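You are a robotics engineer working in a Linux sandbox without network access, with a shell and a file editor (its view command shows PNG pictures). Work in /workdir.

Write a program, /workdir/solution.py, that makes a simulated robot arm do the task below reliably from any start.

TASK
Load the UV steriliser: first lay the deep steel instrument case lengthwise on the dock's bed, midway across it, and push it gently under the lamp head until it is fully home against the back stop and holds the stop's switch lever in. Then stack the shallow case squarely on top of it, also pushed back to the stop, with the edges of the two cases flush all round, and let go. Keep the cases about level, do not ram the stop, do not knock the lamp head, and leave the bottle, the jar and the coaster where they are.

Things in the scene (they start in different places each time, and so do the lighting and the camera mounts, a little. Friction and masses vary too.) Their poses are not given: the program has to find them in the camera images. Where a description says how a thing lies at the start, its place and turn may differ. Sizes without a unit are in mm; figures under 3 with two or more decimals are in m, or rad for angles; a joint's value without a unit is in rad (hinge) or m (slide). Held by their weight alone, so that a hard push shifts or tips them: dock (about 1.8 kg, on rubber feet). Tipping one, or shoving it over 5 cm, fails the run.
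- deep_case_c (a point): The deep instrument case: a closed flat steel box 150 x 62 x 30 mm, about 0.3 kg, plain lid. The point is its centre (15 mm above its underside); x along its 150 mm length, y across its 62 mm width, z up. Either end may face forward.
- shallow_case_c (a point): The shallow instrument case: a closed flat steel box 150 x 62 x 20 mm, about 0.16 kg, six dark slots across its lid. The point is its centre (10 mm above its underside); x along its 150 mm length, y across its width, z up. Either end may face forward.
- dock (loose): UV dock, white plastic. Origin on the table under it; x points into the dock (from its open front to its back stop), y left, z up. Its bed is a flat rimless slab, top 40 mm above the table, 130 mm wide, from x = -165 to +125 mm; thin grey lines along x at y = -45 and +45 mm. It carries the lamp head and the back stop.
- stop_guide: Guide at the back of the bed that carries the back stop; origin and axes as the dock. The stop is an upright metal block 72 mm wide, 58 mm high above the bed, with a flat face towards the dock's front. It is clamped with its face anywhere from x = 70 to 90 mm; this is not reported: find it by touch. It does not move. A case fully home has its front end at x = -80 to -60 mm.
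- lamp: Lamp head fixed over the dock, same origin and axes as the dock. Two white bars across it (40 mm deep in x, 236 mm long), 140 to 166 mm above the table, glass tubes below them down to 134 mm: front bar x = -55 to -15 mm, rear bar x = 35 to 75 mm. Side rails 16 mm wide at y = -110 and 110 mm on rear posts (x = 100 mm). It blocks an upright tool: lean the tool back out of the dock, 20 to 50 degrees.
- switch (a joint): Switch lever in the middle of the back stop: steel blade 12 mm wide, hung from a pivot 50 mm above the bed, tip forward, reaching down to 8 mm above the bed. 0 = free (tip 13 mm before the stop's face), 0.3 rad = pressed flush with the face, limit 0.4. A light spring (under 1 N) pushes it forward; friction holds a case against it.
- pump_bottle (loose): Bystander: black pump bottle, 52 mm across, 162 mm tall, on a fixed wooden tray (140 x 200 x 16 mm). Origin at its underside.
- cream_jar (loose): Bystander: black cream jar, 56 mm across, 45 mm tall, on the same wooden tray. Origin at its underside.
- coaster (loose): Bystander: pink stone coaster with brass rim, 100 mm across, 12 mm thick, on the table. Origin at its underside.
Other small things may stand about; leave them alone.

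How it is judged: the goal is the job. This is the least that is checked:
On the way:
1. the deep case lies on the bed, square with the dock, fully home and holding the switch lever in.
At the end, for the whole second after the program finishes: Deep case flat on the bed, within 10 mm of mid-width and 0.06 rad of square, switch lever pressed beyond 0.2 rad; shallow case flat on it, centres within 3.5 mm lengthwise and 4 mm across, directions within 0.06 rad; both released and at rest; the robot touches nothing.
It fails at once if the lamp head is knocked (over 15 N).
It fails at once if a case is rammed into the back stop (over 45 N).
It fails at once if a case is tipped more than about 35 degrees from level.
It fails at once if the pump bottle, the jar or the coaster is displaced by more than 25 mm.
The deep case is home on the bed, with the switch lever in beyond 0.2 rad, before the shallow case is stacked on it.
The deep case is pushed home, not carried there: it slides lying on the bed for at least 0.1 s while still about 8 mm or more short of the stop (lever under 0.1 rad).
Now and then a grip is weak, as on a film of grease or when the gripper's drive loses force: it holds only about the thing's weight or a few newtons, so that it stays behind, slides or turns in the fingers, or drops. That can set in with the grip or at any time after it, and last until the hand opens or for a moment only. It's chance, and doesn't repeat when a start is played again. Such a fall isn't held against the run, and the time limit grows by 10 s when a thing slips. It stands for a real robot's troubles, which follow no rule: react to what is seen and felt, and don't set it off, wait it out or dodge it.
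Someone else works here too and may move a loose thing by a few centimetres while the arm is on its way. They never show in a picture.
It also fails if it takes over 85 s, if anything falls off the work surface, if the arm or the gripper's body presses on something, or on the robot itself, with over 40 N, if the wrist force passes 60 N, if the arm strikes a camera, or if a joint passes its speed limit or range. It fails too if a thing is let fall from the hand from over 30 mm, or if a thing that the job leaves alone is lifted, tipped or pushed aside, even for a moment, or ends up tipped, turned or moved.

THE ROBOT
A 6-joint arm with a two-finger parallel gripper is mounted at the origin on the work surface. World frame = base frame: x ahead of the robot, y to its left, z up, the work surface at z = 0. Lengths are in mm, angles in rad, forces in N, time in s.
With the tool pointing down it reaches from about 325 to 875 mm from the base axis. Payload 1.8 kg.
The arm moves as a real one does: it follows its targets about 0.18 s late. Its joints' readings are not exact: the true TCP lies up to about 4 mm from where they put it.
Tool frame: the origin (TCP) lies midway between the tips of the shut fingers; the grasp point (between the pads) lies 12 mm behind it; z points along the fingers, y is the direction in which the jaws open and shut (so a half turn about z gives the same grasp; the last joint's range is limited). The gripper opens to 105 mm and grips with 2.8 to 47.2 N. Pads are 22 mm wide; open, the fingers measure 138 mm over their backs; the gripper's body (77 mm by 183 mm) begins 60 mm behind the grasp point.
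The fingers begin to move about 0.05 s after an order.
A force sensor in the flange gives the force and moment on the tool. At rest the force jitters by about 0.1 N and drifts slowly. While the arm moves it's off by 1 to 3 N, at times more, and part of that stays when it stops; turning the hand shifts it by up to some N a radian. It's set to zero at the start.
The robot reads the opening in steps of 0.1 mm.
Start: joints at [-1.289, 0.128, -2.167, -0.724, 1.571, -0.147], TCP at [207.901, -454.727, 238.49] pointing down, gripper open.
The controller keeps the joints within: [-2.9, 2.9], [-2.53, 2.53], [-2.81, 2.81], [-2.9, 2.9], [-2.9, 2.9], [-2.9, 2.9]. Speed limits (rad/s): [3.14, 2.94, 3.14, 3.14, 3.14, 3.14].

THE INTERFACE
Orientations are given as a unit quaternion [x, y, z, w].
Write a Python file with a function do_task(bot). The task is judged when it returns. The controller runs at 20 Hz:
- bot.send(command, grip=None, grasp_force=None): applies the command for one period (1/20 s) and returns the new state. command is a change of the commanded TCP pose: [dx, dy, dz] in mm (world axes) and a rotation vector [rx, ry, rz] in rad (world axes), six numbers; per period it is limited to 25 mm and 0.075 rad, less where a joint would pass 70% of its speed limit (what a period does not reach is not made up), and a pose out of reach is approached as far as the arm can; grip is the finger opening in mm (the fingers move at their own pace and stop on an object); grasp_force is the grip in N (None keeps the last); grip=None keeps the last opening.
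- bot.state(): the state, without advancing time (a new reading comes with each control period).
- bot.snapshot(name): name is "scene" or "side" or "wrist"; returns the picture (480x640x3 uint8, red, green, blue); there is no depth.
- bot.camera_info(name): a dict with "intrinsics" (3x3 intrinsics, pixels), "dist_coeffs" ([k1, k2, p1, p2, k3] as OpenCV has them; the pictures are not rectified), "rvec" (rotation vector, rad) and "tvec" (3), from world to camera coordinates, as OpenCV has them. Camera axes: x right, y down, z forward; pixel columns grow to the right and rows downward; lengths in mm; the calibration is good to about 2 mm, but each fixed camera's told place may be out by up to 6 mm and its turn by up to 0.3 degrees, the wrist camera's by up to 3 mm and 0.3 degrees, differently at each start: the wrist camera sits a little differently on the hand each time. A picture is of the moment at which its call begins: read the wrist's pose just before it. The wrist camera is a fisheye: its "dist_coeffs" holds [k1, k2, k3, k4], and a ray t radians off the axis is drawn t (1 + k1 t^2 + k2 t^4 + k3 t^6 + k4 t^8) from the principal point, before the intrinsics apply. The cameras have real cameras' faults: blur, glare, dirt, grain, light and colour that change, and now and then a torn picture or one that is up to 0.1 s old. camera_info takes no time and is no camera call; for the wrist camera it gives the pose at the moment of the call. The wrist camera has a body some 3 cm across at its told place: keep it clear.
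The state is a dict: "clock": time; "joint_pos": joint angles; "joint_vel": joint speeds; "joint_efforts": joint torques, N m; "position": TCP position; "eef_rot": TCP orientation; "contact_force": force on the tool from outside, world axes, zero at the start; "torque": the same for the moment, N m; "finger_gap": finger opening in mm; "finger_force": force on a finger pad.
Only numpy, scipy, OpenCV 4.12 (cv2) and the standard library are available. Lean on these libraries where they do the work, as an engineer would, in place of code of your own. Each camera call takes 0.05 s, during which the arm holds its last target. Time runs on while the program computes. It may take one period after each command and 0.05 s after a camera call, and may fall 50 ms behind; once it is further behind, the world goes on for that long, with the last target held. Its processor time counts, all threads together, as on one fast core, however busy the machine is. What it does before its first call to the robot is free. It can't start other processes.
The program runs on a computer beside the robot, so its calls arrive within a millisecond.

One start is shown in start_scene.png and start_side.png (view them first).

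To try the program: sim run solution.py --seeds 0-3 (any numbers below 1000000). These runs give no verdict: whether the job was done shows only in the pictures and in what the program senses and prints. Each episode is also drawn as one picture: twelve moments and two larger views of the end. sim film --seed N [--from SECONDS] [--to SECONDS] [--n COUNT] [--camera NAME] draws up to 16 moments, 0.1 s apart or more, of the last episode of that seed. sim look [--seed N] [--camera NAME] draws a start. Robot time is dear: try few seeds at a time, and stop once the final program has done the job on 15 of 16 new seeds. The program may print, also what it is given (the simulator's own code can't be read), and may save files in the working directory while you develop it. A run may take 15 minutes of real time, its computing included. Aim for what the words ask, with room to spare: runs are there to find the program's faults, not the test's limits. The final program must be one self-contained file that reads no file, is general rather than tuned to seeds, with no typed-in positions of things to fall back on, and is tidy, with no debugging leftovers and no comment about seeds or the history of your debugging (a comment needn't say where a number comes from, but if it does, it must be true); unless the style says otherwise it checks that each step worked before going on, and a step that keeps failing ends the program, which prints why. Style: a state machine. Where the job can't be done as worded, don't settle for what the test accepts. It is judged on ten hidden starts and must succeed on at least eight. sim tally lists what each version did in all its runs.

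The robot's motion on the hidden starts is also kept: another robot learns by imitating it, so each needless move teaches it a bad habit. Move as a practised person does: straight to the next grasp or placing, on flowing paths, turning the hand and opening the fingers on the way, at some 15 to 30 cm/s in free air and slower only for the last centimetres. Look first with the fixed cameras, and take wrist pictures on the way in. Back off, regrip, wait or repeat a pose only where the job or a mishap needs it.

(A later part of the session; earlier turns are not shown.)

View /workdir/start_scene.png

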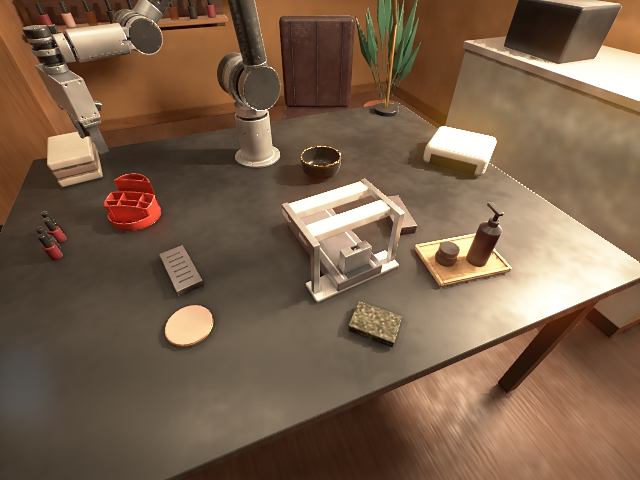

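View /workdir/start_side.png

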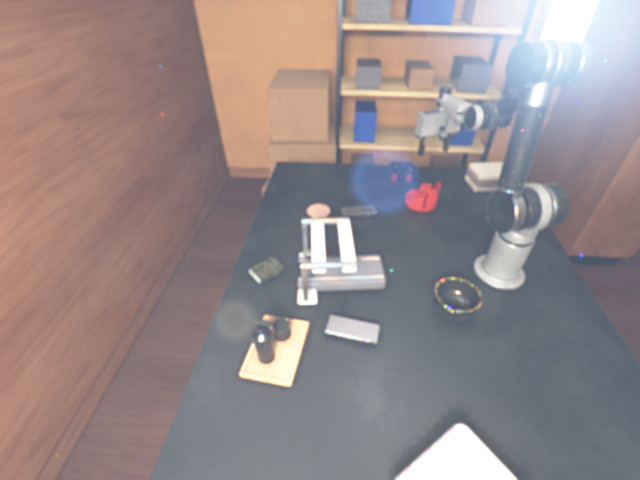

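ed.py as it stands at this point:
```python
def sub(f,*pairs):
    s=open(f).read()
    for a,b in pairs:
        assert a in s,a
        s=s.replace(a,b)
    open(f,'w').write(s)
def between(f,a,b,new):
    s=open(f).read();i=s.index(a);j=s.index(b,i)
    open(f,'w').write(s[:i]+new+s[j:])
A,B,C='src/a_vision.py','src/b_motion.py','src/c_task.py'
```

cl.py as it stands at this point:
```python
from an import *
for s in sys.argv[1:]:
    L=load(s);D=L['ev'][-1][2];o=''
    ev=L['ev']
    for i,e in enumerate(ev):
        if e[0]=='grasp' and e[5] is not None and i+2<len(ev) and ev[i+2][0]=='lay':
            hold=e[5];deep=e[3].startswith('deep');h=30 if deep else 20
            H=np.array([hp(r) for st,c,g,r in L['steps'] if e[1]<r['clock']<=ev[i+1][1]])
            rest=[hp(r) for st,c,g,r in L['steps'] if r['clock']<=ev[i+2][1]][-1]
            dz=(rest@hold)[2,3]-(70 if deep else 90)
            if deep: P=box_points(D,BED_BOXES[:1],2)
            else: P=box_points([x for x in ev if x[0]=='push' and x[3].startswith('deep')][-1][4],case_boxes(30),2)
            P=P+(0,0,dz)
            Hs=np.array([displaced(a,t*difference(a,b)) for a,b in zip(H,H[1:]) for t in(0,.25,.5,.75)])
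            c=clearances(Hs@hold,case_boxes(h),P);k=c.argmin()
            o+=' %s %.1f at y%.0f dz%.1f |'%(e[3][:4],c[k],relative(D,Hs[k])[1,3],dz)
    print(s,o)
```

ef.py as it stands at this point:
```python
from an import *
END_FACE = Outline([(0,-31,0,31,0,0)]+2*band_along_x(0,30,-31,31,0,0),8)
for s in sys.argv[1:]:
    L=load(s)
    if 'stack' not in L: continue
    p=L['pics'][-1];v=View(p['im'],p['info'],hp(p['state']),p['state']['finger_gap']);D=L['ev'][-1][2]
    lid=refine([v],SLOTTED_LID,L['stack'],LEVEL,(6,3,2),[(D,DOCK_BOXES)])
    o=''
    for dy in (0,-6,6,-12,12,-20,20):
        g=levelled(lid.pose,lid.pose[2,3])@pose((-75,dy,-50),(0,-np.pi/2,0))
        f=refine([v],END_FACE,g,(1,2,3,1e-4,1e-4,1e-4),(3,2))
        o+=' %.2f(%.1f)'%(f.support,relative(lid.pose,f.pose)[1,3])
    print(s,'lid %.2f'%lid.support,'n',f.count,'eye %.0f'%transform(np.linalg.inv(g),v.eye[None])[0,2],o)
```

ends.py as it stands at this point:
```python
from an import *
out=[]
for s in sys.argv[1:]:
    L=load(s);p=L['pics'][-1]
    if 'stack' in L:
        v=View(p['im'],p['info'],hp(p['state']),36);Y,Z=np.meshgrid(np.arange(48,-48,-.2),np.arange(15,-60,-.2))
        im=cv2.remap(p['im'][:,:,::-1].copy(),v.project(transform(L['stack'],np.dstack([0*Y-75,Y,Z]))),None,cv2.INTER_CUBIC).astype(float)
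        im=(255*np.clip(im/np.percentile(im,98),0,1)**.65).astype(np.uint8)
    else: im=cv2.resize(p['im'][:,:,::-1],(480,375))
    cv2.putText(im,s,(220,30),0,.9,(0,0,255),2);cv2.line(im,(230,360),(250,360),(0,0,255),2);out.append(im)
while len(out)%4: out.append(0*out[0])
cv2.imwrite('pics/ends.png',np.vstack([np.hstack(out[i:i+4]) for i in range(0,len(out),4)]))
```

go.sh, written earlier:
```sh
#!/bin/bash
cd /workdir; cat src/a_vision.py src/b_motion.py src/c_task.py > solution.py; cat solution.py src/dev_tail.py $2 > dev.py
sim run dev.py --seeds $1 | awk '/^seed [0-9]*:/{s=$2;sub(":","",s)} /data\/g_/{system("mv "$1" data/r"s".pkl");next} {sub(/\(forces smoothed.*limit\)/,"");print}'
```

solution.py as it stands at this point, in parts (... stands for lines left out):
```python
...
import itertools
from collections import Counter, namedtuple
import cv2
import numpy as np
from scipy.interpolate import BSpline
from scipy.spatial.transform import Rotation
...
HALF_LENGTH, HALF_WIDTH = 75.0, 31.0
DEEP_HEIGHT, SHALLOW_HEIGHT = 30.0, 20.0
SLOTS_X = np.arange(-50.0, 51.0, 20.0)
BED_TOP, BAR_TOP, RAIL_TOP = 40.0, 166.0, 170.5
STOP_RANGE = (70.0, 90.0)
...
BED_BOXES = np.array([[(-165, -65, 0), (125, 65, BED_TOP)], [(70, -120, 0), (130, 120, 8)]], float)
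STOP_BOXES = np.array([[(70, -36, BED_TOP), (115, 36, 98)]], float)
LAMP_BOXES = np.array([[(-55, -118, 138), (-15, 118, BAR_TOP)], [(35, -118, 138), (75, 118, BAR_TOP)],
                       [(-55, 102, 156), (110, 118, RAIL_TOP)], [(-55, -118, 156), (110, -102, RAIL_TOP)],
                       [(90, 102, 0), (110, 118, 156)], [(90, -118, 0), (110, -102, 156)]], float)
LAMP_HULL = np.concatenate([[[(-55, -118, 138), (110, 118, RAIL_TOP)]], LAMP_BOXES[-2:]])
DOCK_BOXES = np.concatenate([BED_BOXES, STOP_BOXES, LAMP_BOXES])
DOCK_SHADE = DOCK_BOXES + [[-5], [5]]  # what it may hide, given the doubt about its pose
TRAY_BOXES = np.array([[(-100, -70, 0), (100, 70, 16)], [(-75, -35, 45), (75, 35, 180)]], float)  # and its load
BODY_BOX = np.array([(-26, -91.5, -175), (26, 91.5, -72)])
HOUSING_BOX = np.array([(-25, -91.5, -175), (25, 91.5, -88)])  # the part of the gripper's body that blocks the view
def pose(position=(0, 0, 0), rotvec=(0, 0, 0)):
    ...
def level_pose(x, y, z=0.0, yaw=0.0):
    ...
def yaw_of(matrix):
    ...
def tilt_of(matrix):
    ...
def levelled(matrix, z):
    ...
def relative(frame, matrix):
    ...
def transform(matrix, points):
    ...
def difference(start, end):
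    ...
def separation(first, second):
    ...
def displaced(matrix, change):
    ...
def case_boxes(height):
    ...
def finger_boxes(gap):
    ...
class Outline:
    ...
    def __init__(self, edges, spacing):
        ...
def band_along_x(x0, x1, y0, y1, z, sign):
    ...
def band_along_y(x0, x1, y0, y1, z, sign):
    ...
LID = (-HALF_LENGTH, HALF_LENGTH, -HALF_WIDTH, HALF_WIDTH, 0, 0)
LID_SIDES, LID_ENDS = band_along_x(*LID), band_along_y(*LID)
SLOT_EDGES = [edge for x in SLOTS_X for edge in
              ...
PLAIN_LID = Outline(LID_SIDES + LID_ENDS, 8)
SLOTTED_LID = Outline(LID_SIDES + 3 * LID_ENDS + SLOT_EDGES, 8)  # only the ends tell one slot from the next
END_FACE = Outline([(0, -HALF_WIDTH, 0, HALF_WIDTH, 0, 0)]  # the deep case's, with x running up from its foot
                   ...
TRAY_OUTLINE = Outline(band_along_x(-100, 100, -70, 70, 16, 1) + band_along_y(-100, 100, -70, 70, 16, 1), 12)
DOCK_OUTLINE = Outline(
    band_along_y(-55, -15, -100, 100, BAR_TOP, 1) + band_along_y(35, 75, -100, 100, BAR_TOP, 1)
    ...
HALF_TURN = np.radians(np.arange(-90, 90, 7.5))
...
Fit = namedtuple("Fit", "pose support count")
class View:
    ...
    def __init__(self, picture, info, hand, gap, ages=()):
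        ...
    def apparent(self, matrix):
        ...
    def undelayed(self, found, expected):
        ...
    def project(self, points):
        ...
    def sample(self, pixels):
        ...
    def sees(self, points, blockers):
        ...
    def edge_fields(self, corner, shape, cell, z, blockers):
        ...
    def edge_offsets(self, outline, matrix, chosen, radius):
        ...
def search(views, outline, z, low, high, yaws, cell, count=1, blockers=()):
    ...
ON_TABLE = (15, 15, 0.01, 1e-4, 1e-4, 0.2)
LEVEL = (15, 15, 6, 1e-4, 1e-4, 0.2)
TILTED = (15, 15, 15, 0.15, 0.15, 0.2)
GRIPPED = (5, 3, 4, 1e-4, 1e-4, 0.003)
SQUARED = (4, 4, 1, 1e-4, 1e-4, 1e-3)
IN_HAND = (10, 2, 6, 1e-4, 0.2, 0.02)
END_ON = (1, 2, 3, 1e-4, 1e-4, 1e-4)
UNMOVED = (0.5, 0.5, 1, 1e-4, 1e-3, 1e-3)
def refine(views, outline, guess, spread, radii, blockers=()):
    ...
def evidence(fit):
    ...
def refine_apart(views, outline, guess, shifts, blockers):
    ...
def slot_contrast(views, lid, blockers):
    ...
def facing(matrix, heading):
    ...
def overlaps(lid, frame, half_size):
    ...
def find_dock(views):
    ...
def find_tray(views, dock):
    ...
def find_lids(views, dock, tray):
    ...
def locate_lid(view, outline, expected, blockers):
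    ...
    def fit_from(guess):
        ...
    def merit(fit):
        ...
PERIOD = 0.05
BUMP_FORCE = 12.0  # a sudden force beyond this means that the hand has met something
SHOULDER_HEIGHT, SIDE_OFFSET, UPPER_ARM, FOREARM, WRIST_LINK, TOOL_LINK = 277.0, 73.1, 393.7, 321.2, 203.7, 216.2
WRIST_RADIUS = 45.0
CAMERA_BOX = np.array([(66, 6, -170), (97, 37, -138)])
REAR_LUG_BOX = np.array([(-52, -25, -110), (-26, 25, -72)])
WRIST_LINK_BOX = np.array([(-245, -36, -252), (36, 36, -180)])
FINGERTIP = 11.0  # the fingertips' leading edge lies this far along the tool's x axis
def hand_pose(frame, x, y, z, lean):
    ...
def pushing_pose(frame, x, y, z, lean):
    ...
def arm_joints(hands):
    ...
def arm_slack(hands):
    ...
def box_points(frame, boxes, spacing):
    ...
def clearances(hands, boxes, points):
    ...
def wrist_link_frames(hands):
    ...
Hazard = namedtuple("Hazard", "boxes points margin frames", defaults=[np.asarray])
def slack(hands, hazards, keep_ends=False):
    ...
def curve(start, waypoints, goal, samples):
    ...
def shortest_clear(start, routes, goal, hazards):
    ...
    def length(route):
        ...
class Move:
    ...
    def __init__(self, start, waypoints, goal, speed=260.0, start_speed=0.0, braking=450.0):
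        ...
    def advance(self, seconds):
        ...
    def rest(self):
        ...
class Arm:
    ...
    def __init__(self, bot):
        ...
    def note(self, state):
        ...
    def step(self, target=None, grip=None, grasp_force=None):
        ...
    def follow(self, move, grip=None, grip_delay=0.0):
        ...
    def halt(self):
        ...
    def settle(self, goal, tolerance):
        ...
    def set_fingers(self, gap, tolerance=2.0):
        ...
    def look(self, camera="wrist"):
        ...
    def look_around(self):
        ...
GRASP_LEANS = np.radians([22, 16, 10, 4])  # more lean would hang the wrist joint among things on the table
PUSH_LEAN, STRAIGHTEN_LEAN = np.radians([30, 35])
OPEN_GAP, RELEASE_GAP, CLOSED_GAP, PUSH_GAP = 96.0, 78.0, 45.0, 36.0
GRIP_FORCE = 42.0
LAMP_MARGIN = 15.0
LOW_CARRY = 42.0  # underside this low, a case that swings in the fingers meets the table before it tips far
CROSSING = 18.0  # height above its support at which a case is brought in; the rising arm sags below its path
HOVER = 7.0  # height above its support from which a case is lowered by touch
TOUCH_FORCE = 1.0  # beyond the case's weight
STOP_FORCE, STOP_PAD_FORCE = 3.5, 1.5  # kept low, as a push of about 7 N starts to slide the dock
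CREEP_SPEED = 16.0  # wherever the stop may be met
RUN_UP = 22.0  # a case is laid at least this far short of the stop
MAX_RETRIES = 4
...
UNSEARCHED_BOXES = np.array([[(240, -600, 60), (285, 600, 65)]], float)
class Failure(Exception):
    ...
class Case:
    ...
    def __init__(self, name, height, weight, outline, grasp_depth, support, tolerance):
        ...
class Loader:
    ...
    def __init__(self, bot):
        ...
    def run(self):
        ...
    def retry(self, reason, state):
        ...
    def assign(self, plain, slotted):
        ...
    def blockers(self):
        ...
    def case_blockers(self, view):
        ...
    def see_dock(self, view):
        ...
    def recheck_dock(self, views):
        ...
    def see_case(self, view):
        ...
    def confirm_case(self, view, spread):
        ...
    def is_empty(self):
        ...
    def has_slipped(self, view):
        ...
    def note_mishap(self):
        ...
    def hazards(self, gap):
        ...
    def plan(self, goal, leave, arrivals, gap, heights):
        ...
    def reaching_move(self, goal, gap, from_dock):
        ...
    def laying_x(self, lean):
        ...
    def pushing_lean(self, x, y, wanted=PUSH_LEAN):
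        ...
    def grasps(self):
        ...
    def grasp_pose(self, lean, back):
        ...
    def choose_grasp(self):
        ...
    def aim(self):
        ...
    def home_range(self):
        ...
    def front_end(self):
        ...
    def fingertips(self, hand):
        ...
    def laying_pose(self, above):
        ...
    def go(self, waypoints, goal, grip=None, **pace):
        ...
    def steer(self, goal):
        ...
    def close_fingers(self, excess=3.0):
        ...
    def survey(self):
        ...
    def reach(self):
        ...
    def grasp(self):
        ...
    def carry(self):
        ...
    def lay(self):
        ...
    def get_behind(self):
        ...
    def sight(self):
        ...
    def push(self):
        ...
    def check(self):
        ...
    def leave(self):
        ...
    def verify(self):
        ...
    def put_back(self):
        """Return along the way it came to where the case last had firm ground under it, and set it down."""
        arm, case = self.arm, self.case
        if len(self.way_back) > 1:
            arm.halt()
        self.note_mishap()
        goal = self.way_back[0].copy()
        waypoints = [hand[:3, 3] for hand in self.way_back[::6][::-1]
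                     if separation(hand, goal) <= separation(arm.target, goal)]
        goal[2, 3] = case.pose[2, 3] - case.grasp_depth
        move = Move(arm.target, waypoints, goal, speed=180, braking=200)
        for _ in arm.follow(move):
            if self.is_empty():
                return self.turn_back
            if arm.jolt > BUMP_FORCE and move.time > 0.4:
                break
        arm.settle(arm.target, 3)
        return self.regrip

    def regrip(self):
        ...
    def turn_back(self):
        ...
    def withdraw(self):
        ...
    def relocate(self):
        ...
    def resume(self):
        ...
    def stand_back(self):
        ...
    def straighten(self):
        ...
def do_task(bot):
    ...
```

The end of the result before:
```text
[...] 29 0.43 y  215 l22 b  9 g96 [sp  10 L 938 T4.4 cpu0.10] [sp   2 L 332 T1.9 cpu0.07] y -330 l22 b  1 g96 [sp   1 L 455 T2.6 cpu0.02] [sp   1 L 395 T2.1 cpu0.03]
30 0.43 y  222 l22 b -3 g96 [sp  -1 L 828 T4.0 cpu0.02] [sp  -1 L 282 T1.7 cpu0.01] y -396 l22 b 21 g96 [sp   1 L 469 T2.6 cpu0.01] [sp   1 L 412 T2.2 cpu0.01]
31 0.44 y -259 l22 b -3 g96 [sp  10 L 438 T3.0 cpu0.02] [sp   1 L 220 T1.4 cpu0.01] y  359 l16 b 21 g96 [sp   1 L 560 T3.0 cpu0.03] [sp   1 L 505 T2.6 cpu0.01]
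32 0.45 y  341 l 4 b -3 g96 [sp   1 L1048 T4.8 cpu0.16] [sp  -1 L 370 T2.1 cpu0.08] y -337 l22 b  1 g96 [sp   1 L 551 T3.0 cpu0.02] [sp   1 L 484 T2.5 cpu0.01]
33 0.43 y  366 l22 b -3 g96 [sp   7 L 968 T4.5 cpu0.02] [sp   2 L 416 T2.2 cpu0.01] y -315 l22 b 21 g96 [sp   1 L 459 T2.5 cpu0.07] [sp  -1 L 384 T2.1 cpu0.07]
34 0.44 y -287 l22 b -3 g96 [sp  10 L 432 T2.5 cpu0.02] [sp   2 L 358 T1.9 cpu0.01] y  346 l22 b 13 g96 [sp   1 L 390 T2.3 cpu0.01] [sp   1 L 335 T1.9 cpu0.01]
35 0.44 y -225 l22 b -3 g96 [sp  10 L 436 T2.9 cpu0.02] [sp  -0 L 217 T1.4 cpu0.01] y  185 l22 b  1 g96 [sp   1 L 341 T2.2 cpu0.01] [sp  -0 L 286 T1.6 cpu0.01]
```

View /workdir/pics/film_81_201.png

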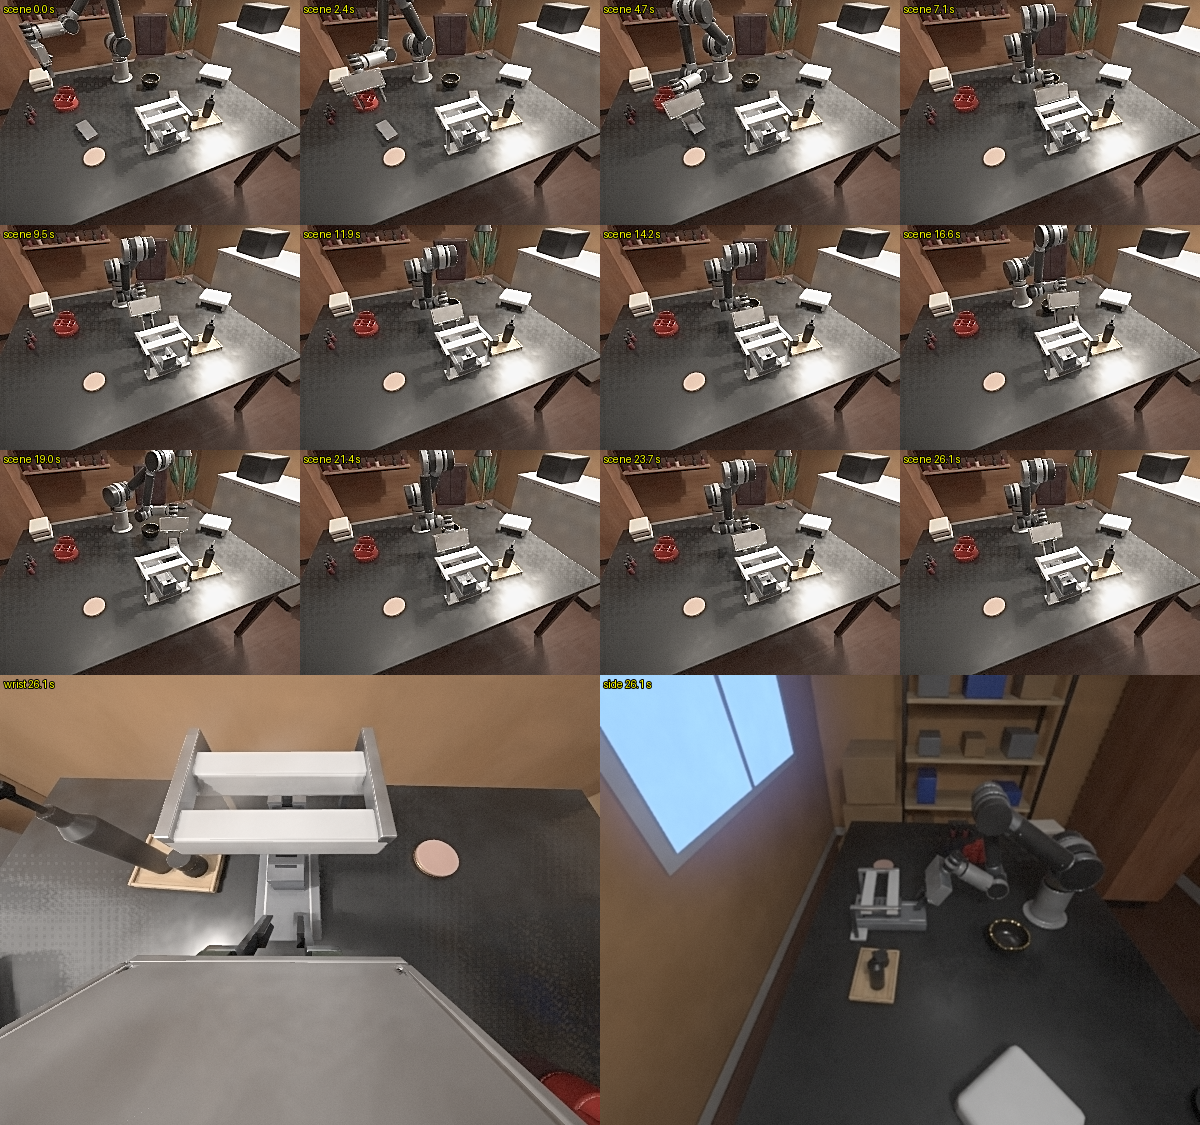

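```bash
cd /workdir && python3 -c "
from ed import *
sub(C,('arm.settle(arm.target, 3)','arm.settle(arm.target, 4.5)'))" && ./go.sh 11,100,201; python3 cl.py 11 100 201; python3 ef.py 11 100 201; python3 ends.py 100 201
```

View /workdir/pics/ends.png

```text
seed 11: ran (22.29 s, 1.09 s of it while the program computed)
  peaks : {'wrist_N': 8.18, 'joint_speed': 0.58}
  printed:
    3.9 s, deep case: things are not where they were, so the path is planned anew
                                                                     ~~^^
      File "/workdir/dev.py", line 1161, in verify
        flush, *shifted = [refine([view], END_FACE, face @ level_pose(0, aside), END_ON, (3, 2))
                           ~~~~~~^^^^^^^^^^^^^^^^^^^^^^^^^^^^^^^^^^^^^^^^^^^^^^^^^^^^^^^^^^^^^^^
      File "/workdir/dev.py", line 1338, in refine
        nm=[k for k in('DOCK_OUTLINE','PLAIN_LID','SLOTTED_LID','TRAY_OUTLINE') if globals()[k] is outline][0]
           ~~~~~~~~~~~~~~~~~~~~~~~~~~~~~~~~~~~~~~~~~~~~~~~~~~~~~~~~~~~~~~~~~~~~~~~~~~~~~~~~~~~~~~~~~~~~~~~~^^^
    IndexError: list index out of range
    
    survey@0.0 reach@0.1 reach@3.9 grasp@5.8 carry@6.2 lay@7.7 get_behind@8.7(y-0.2) sight@9.6 push@9.7(y-1.4) check@11.3(y-1.3) reach@11.3 grasp@13.4 carry@13.8 lay@15.1 get_behind@15.7(y-0.5) sight@17.1 push@17.2(y-2.4) check@18.8(y-2.2) leave@18.8 verify@20.1
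    deep case touch -73.9 seen [-74.3  -1.3]; shallow case touch -72.9 seen [-73.7  -2.2]; 
seed 100: ran (22.12 s, 0.62 s of it while the program computed)
  peaks : {'wrist_N': 7.39, 'joint_speed': 0.49}
  printed:
                                                                     ~~^^
      File "/workdir/dev.py", line 1161, in verify
        flush, *shifted = [refine([view], END_FACE, face @ level_pose(0, aside), END_ON, (3, 2))
                           ~~~~~~^^^^^^^^^^^^^^^^^^^^^^^^^^^^^^^^^^^^^^^^^^^^^^^^^^^^^^^^^^^^^^^
      File "/workdir/dev.py", line 1338, in refine
        nm=[k for k in('DOCK_OUTLINE','PLAIN_LID','SLOTTED_LID','TRAY_OUTLINE') if globals()[k] is outline][0]
           ~~~~~~~~~~~~~~~~~~~~~~~~~~~~~~~~~~~~~~~~~~~~~~~~~~~~~~~~~~~~~~~~~~~~~~~~~~~~~~~~~~~~~~~~~~~~~~~~^^^
    IndexError: list index out of range
    
    survey@0.0 reach@0.1 grasp@3.4 carry@3.8 lay@6.0 get_behind@6.7(y-0.1) sight@8.1 push@8.1(y-0.2) check@11.2(y0.0) reach@11.3 grasp@13.5 carry@13.9 lay@15.4 get_behind@16.3(y0.1) sight@17.5 push@17.5(y-0.1) check@19.1(y0.8) leave@19.1 verify@20.1
    deep case touch -58.1 seen [-58.6   0. ]; shallow case touch -57.5 seen [-58.6   0.8]; 
seed 201: ran (22.82 s, 0.68 s of it while the program computed)
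  peaks : {'wrist_N': 7.77, 'joint_speed': 0.5}
  printed:
                                                                     ~~^^
      File "/workdir/dev.py", line 1161, in verify
        flush, *shifted = [refine([view], END_FACE, face @ level_pose(0, aside), END_ON, (3, 2))
                           ~~~~~~^^^^^^^^^^^^^^^^^^^^^^^^^^^^^^^^^^^^^^^^^^^^^^^^^^^^^^^^^^^^^^^
      File "/workdir/dev.py", line 1338, in refine
        nm=[k for k in('DOCK_OUTLINE','PLAIN_LID','SLOTTED_LID','TRAY_OUTLINE') if globals()[k] is outline][0]
           ~~~~~~~~~~~~~~~~~~~~~~~~~~~~~~~~~~~~~~~~~~~~~~~~~~~~~~~~~~~~~~~~~~~~~~~~~~~~~~~~~~~~~~~~~~~~~~~~^^^
    IndexError: list index out of range
    
    survey@0.0 reach@0.1 grasp@3.6 carry@4.0 lay@6.2 get_behind@7.1(y-1.3) sight@8.4 push@8.5(y-1.0) check@11.1(y-1.0) reach@11.2 grasp@13.7 carry@14.1 lay@15.9 get_behind@16.8(y-1.0) sight@18.0 push@18.1(y-0.2) check@19.7(y-0.6) leave@19.7 verify@20.7
    deep case touch -65.5 seen [-64.8  -1. ]; shallow case touch -64.5 seen [-63.2  -0.6]; 
seed 11 drawn, picture: /workdir/pics/film_87_11.png
seed 100 drawn, picture: /workdir/pics/film_87_100.png
seed 201 drawn, picture: /workdir/pics/film_87_201.png
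3 run
11  deep 15.4 at y31 dz0.4 | shal 12.2 at y-66 dz0.5 |
100  deep 14.6 at y-98 dz0.5 | shal 15.2 at y10 dz0.2 |
201  deep 13.6 at y-95 dz0.4 | shal 11.8 at y5 dz1.3 |
11 lid 0.95 n 24 eye 20  0.83(-0.3) 0.58(-4.7) 0.62(6.7) 0.62(-11.6) 0.50(11.4) 0.42(-21.3) 0.33(21.1)
100 lid 0.96 n 24 eye 117  0.75(-0.8) 0.42(-5.1) 0.58(6.7) 0.58(-12.6) 0.50(12.3) 0.54(-19.6) 0.50(20.7)
201 lid 0.89 n 24 eye 122  1.00(-0.1) 0.58(-5.6) 0.67(5.0) 0.54(-12.0) 0.62(12.4) 0.50(-19.3) 0.50(17.6)
```

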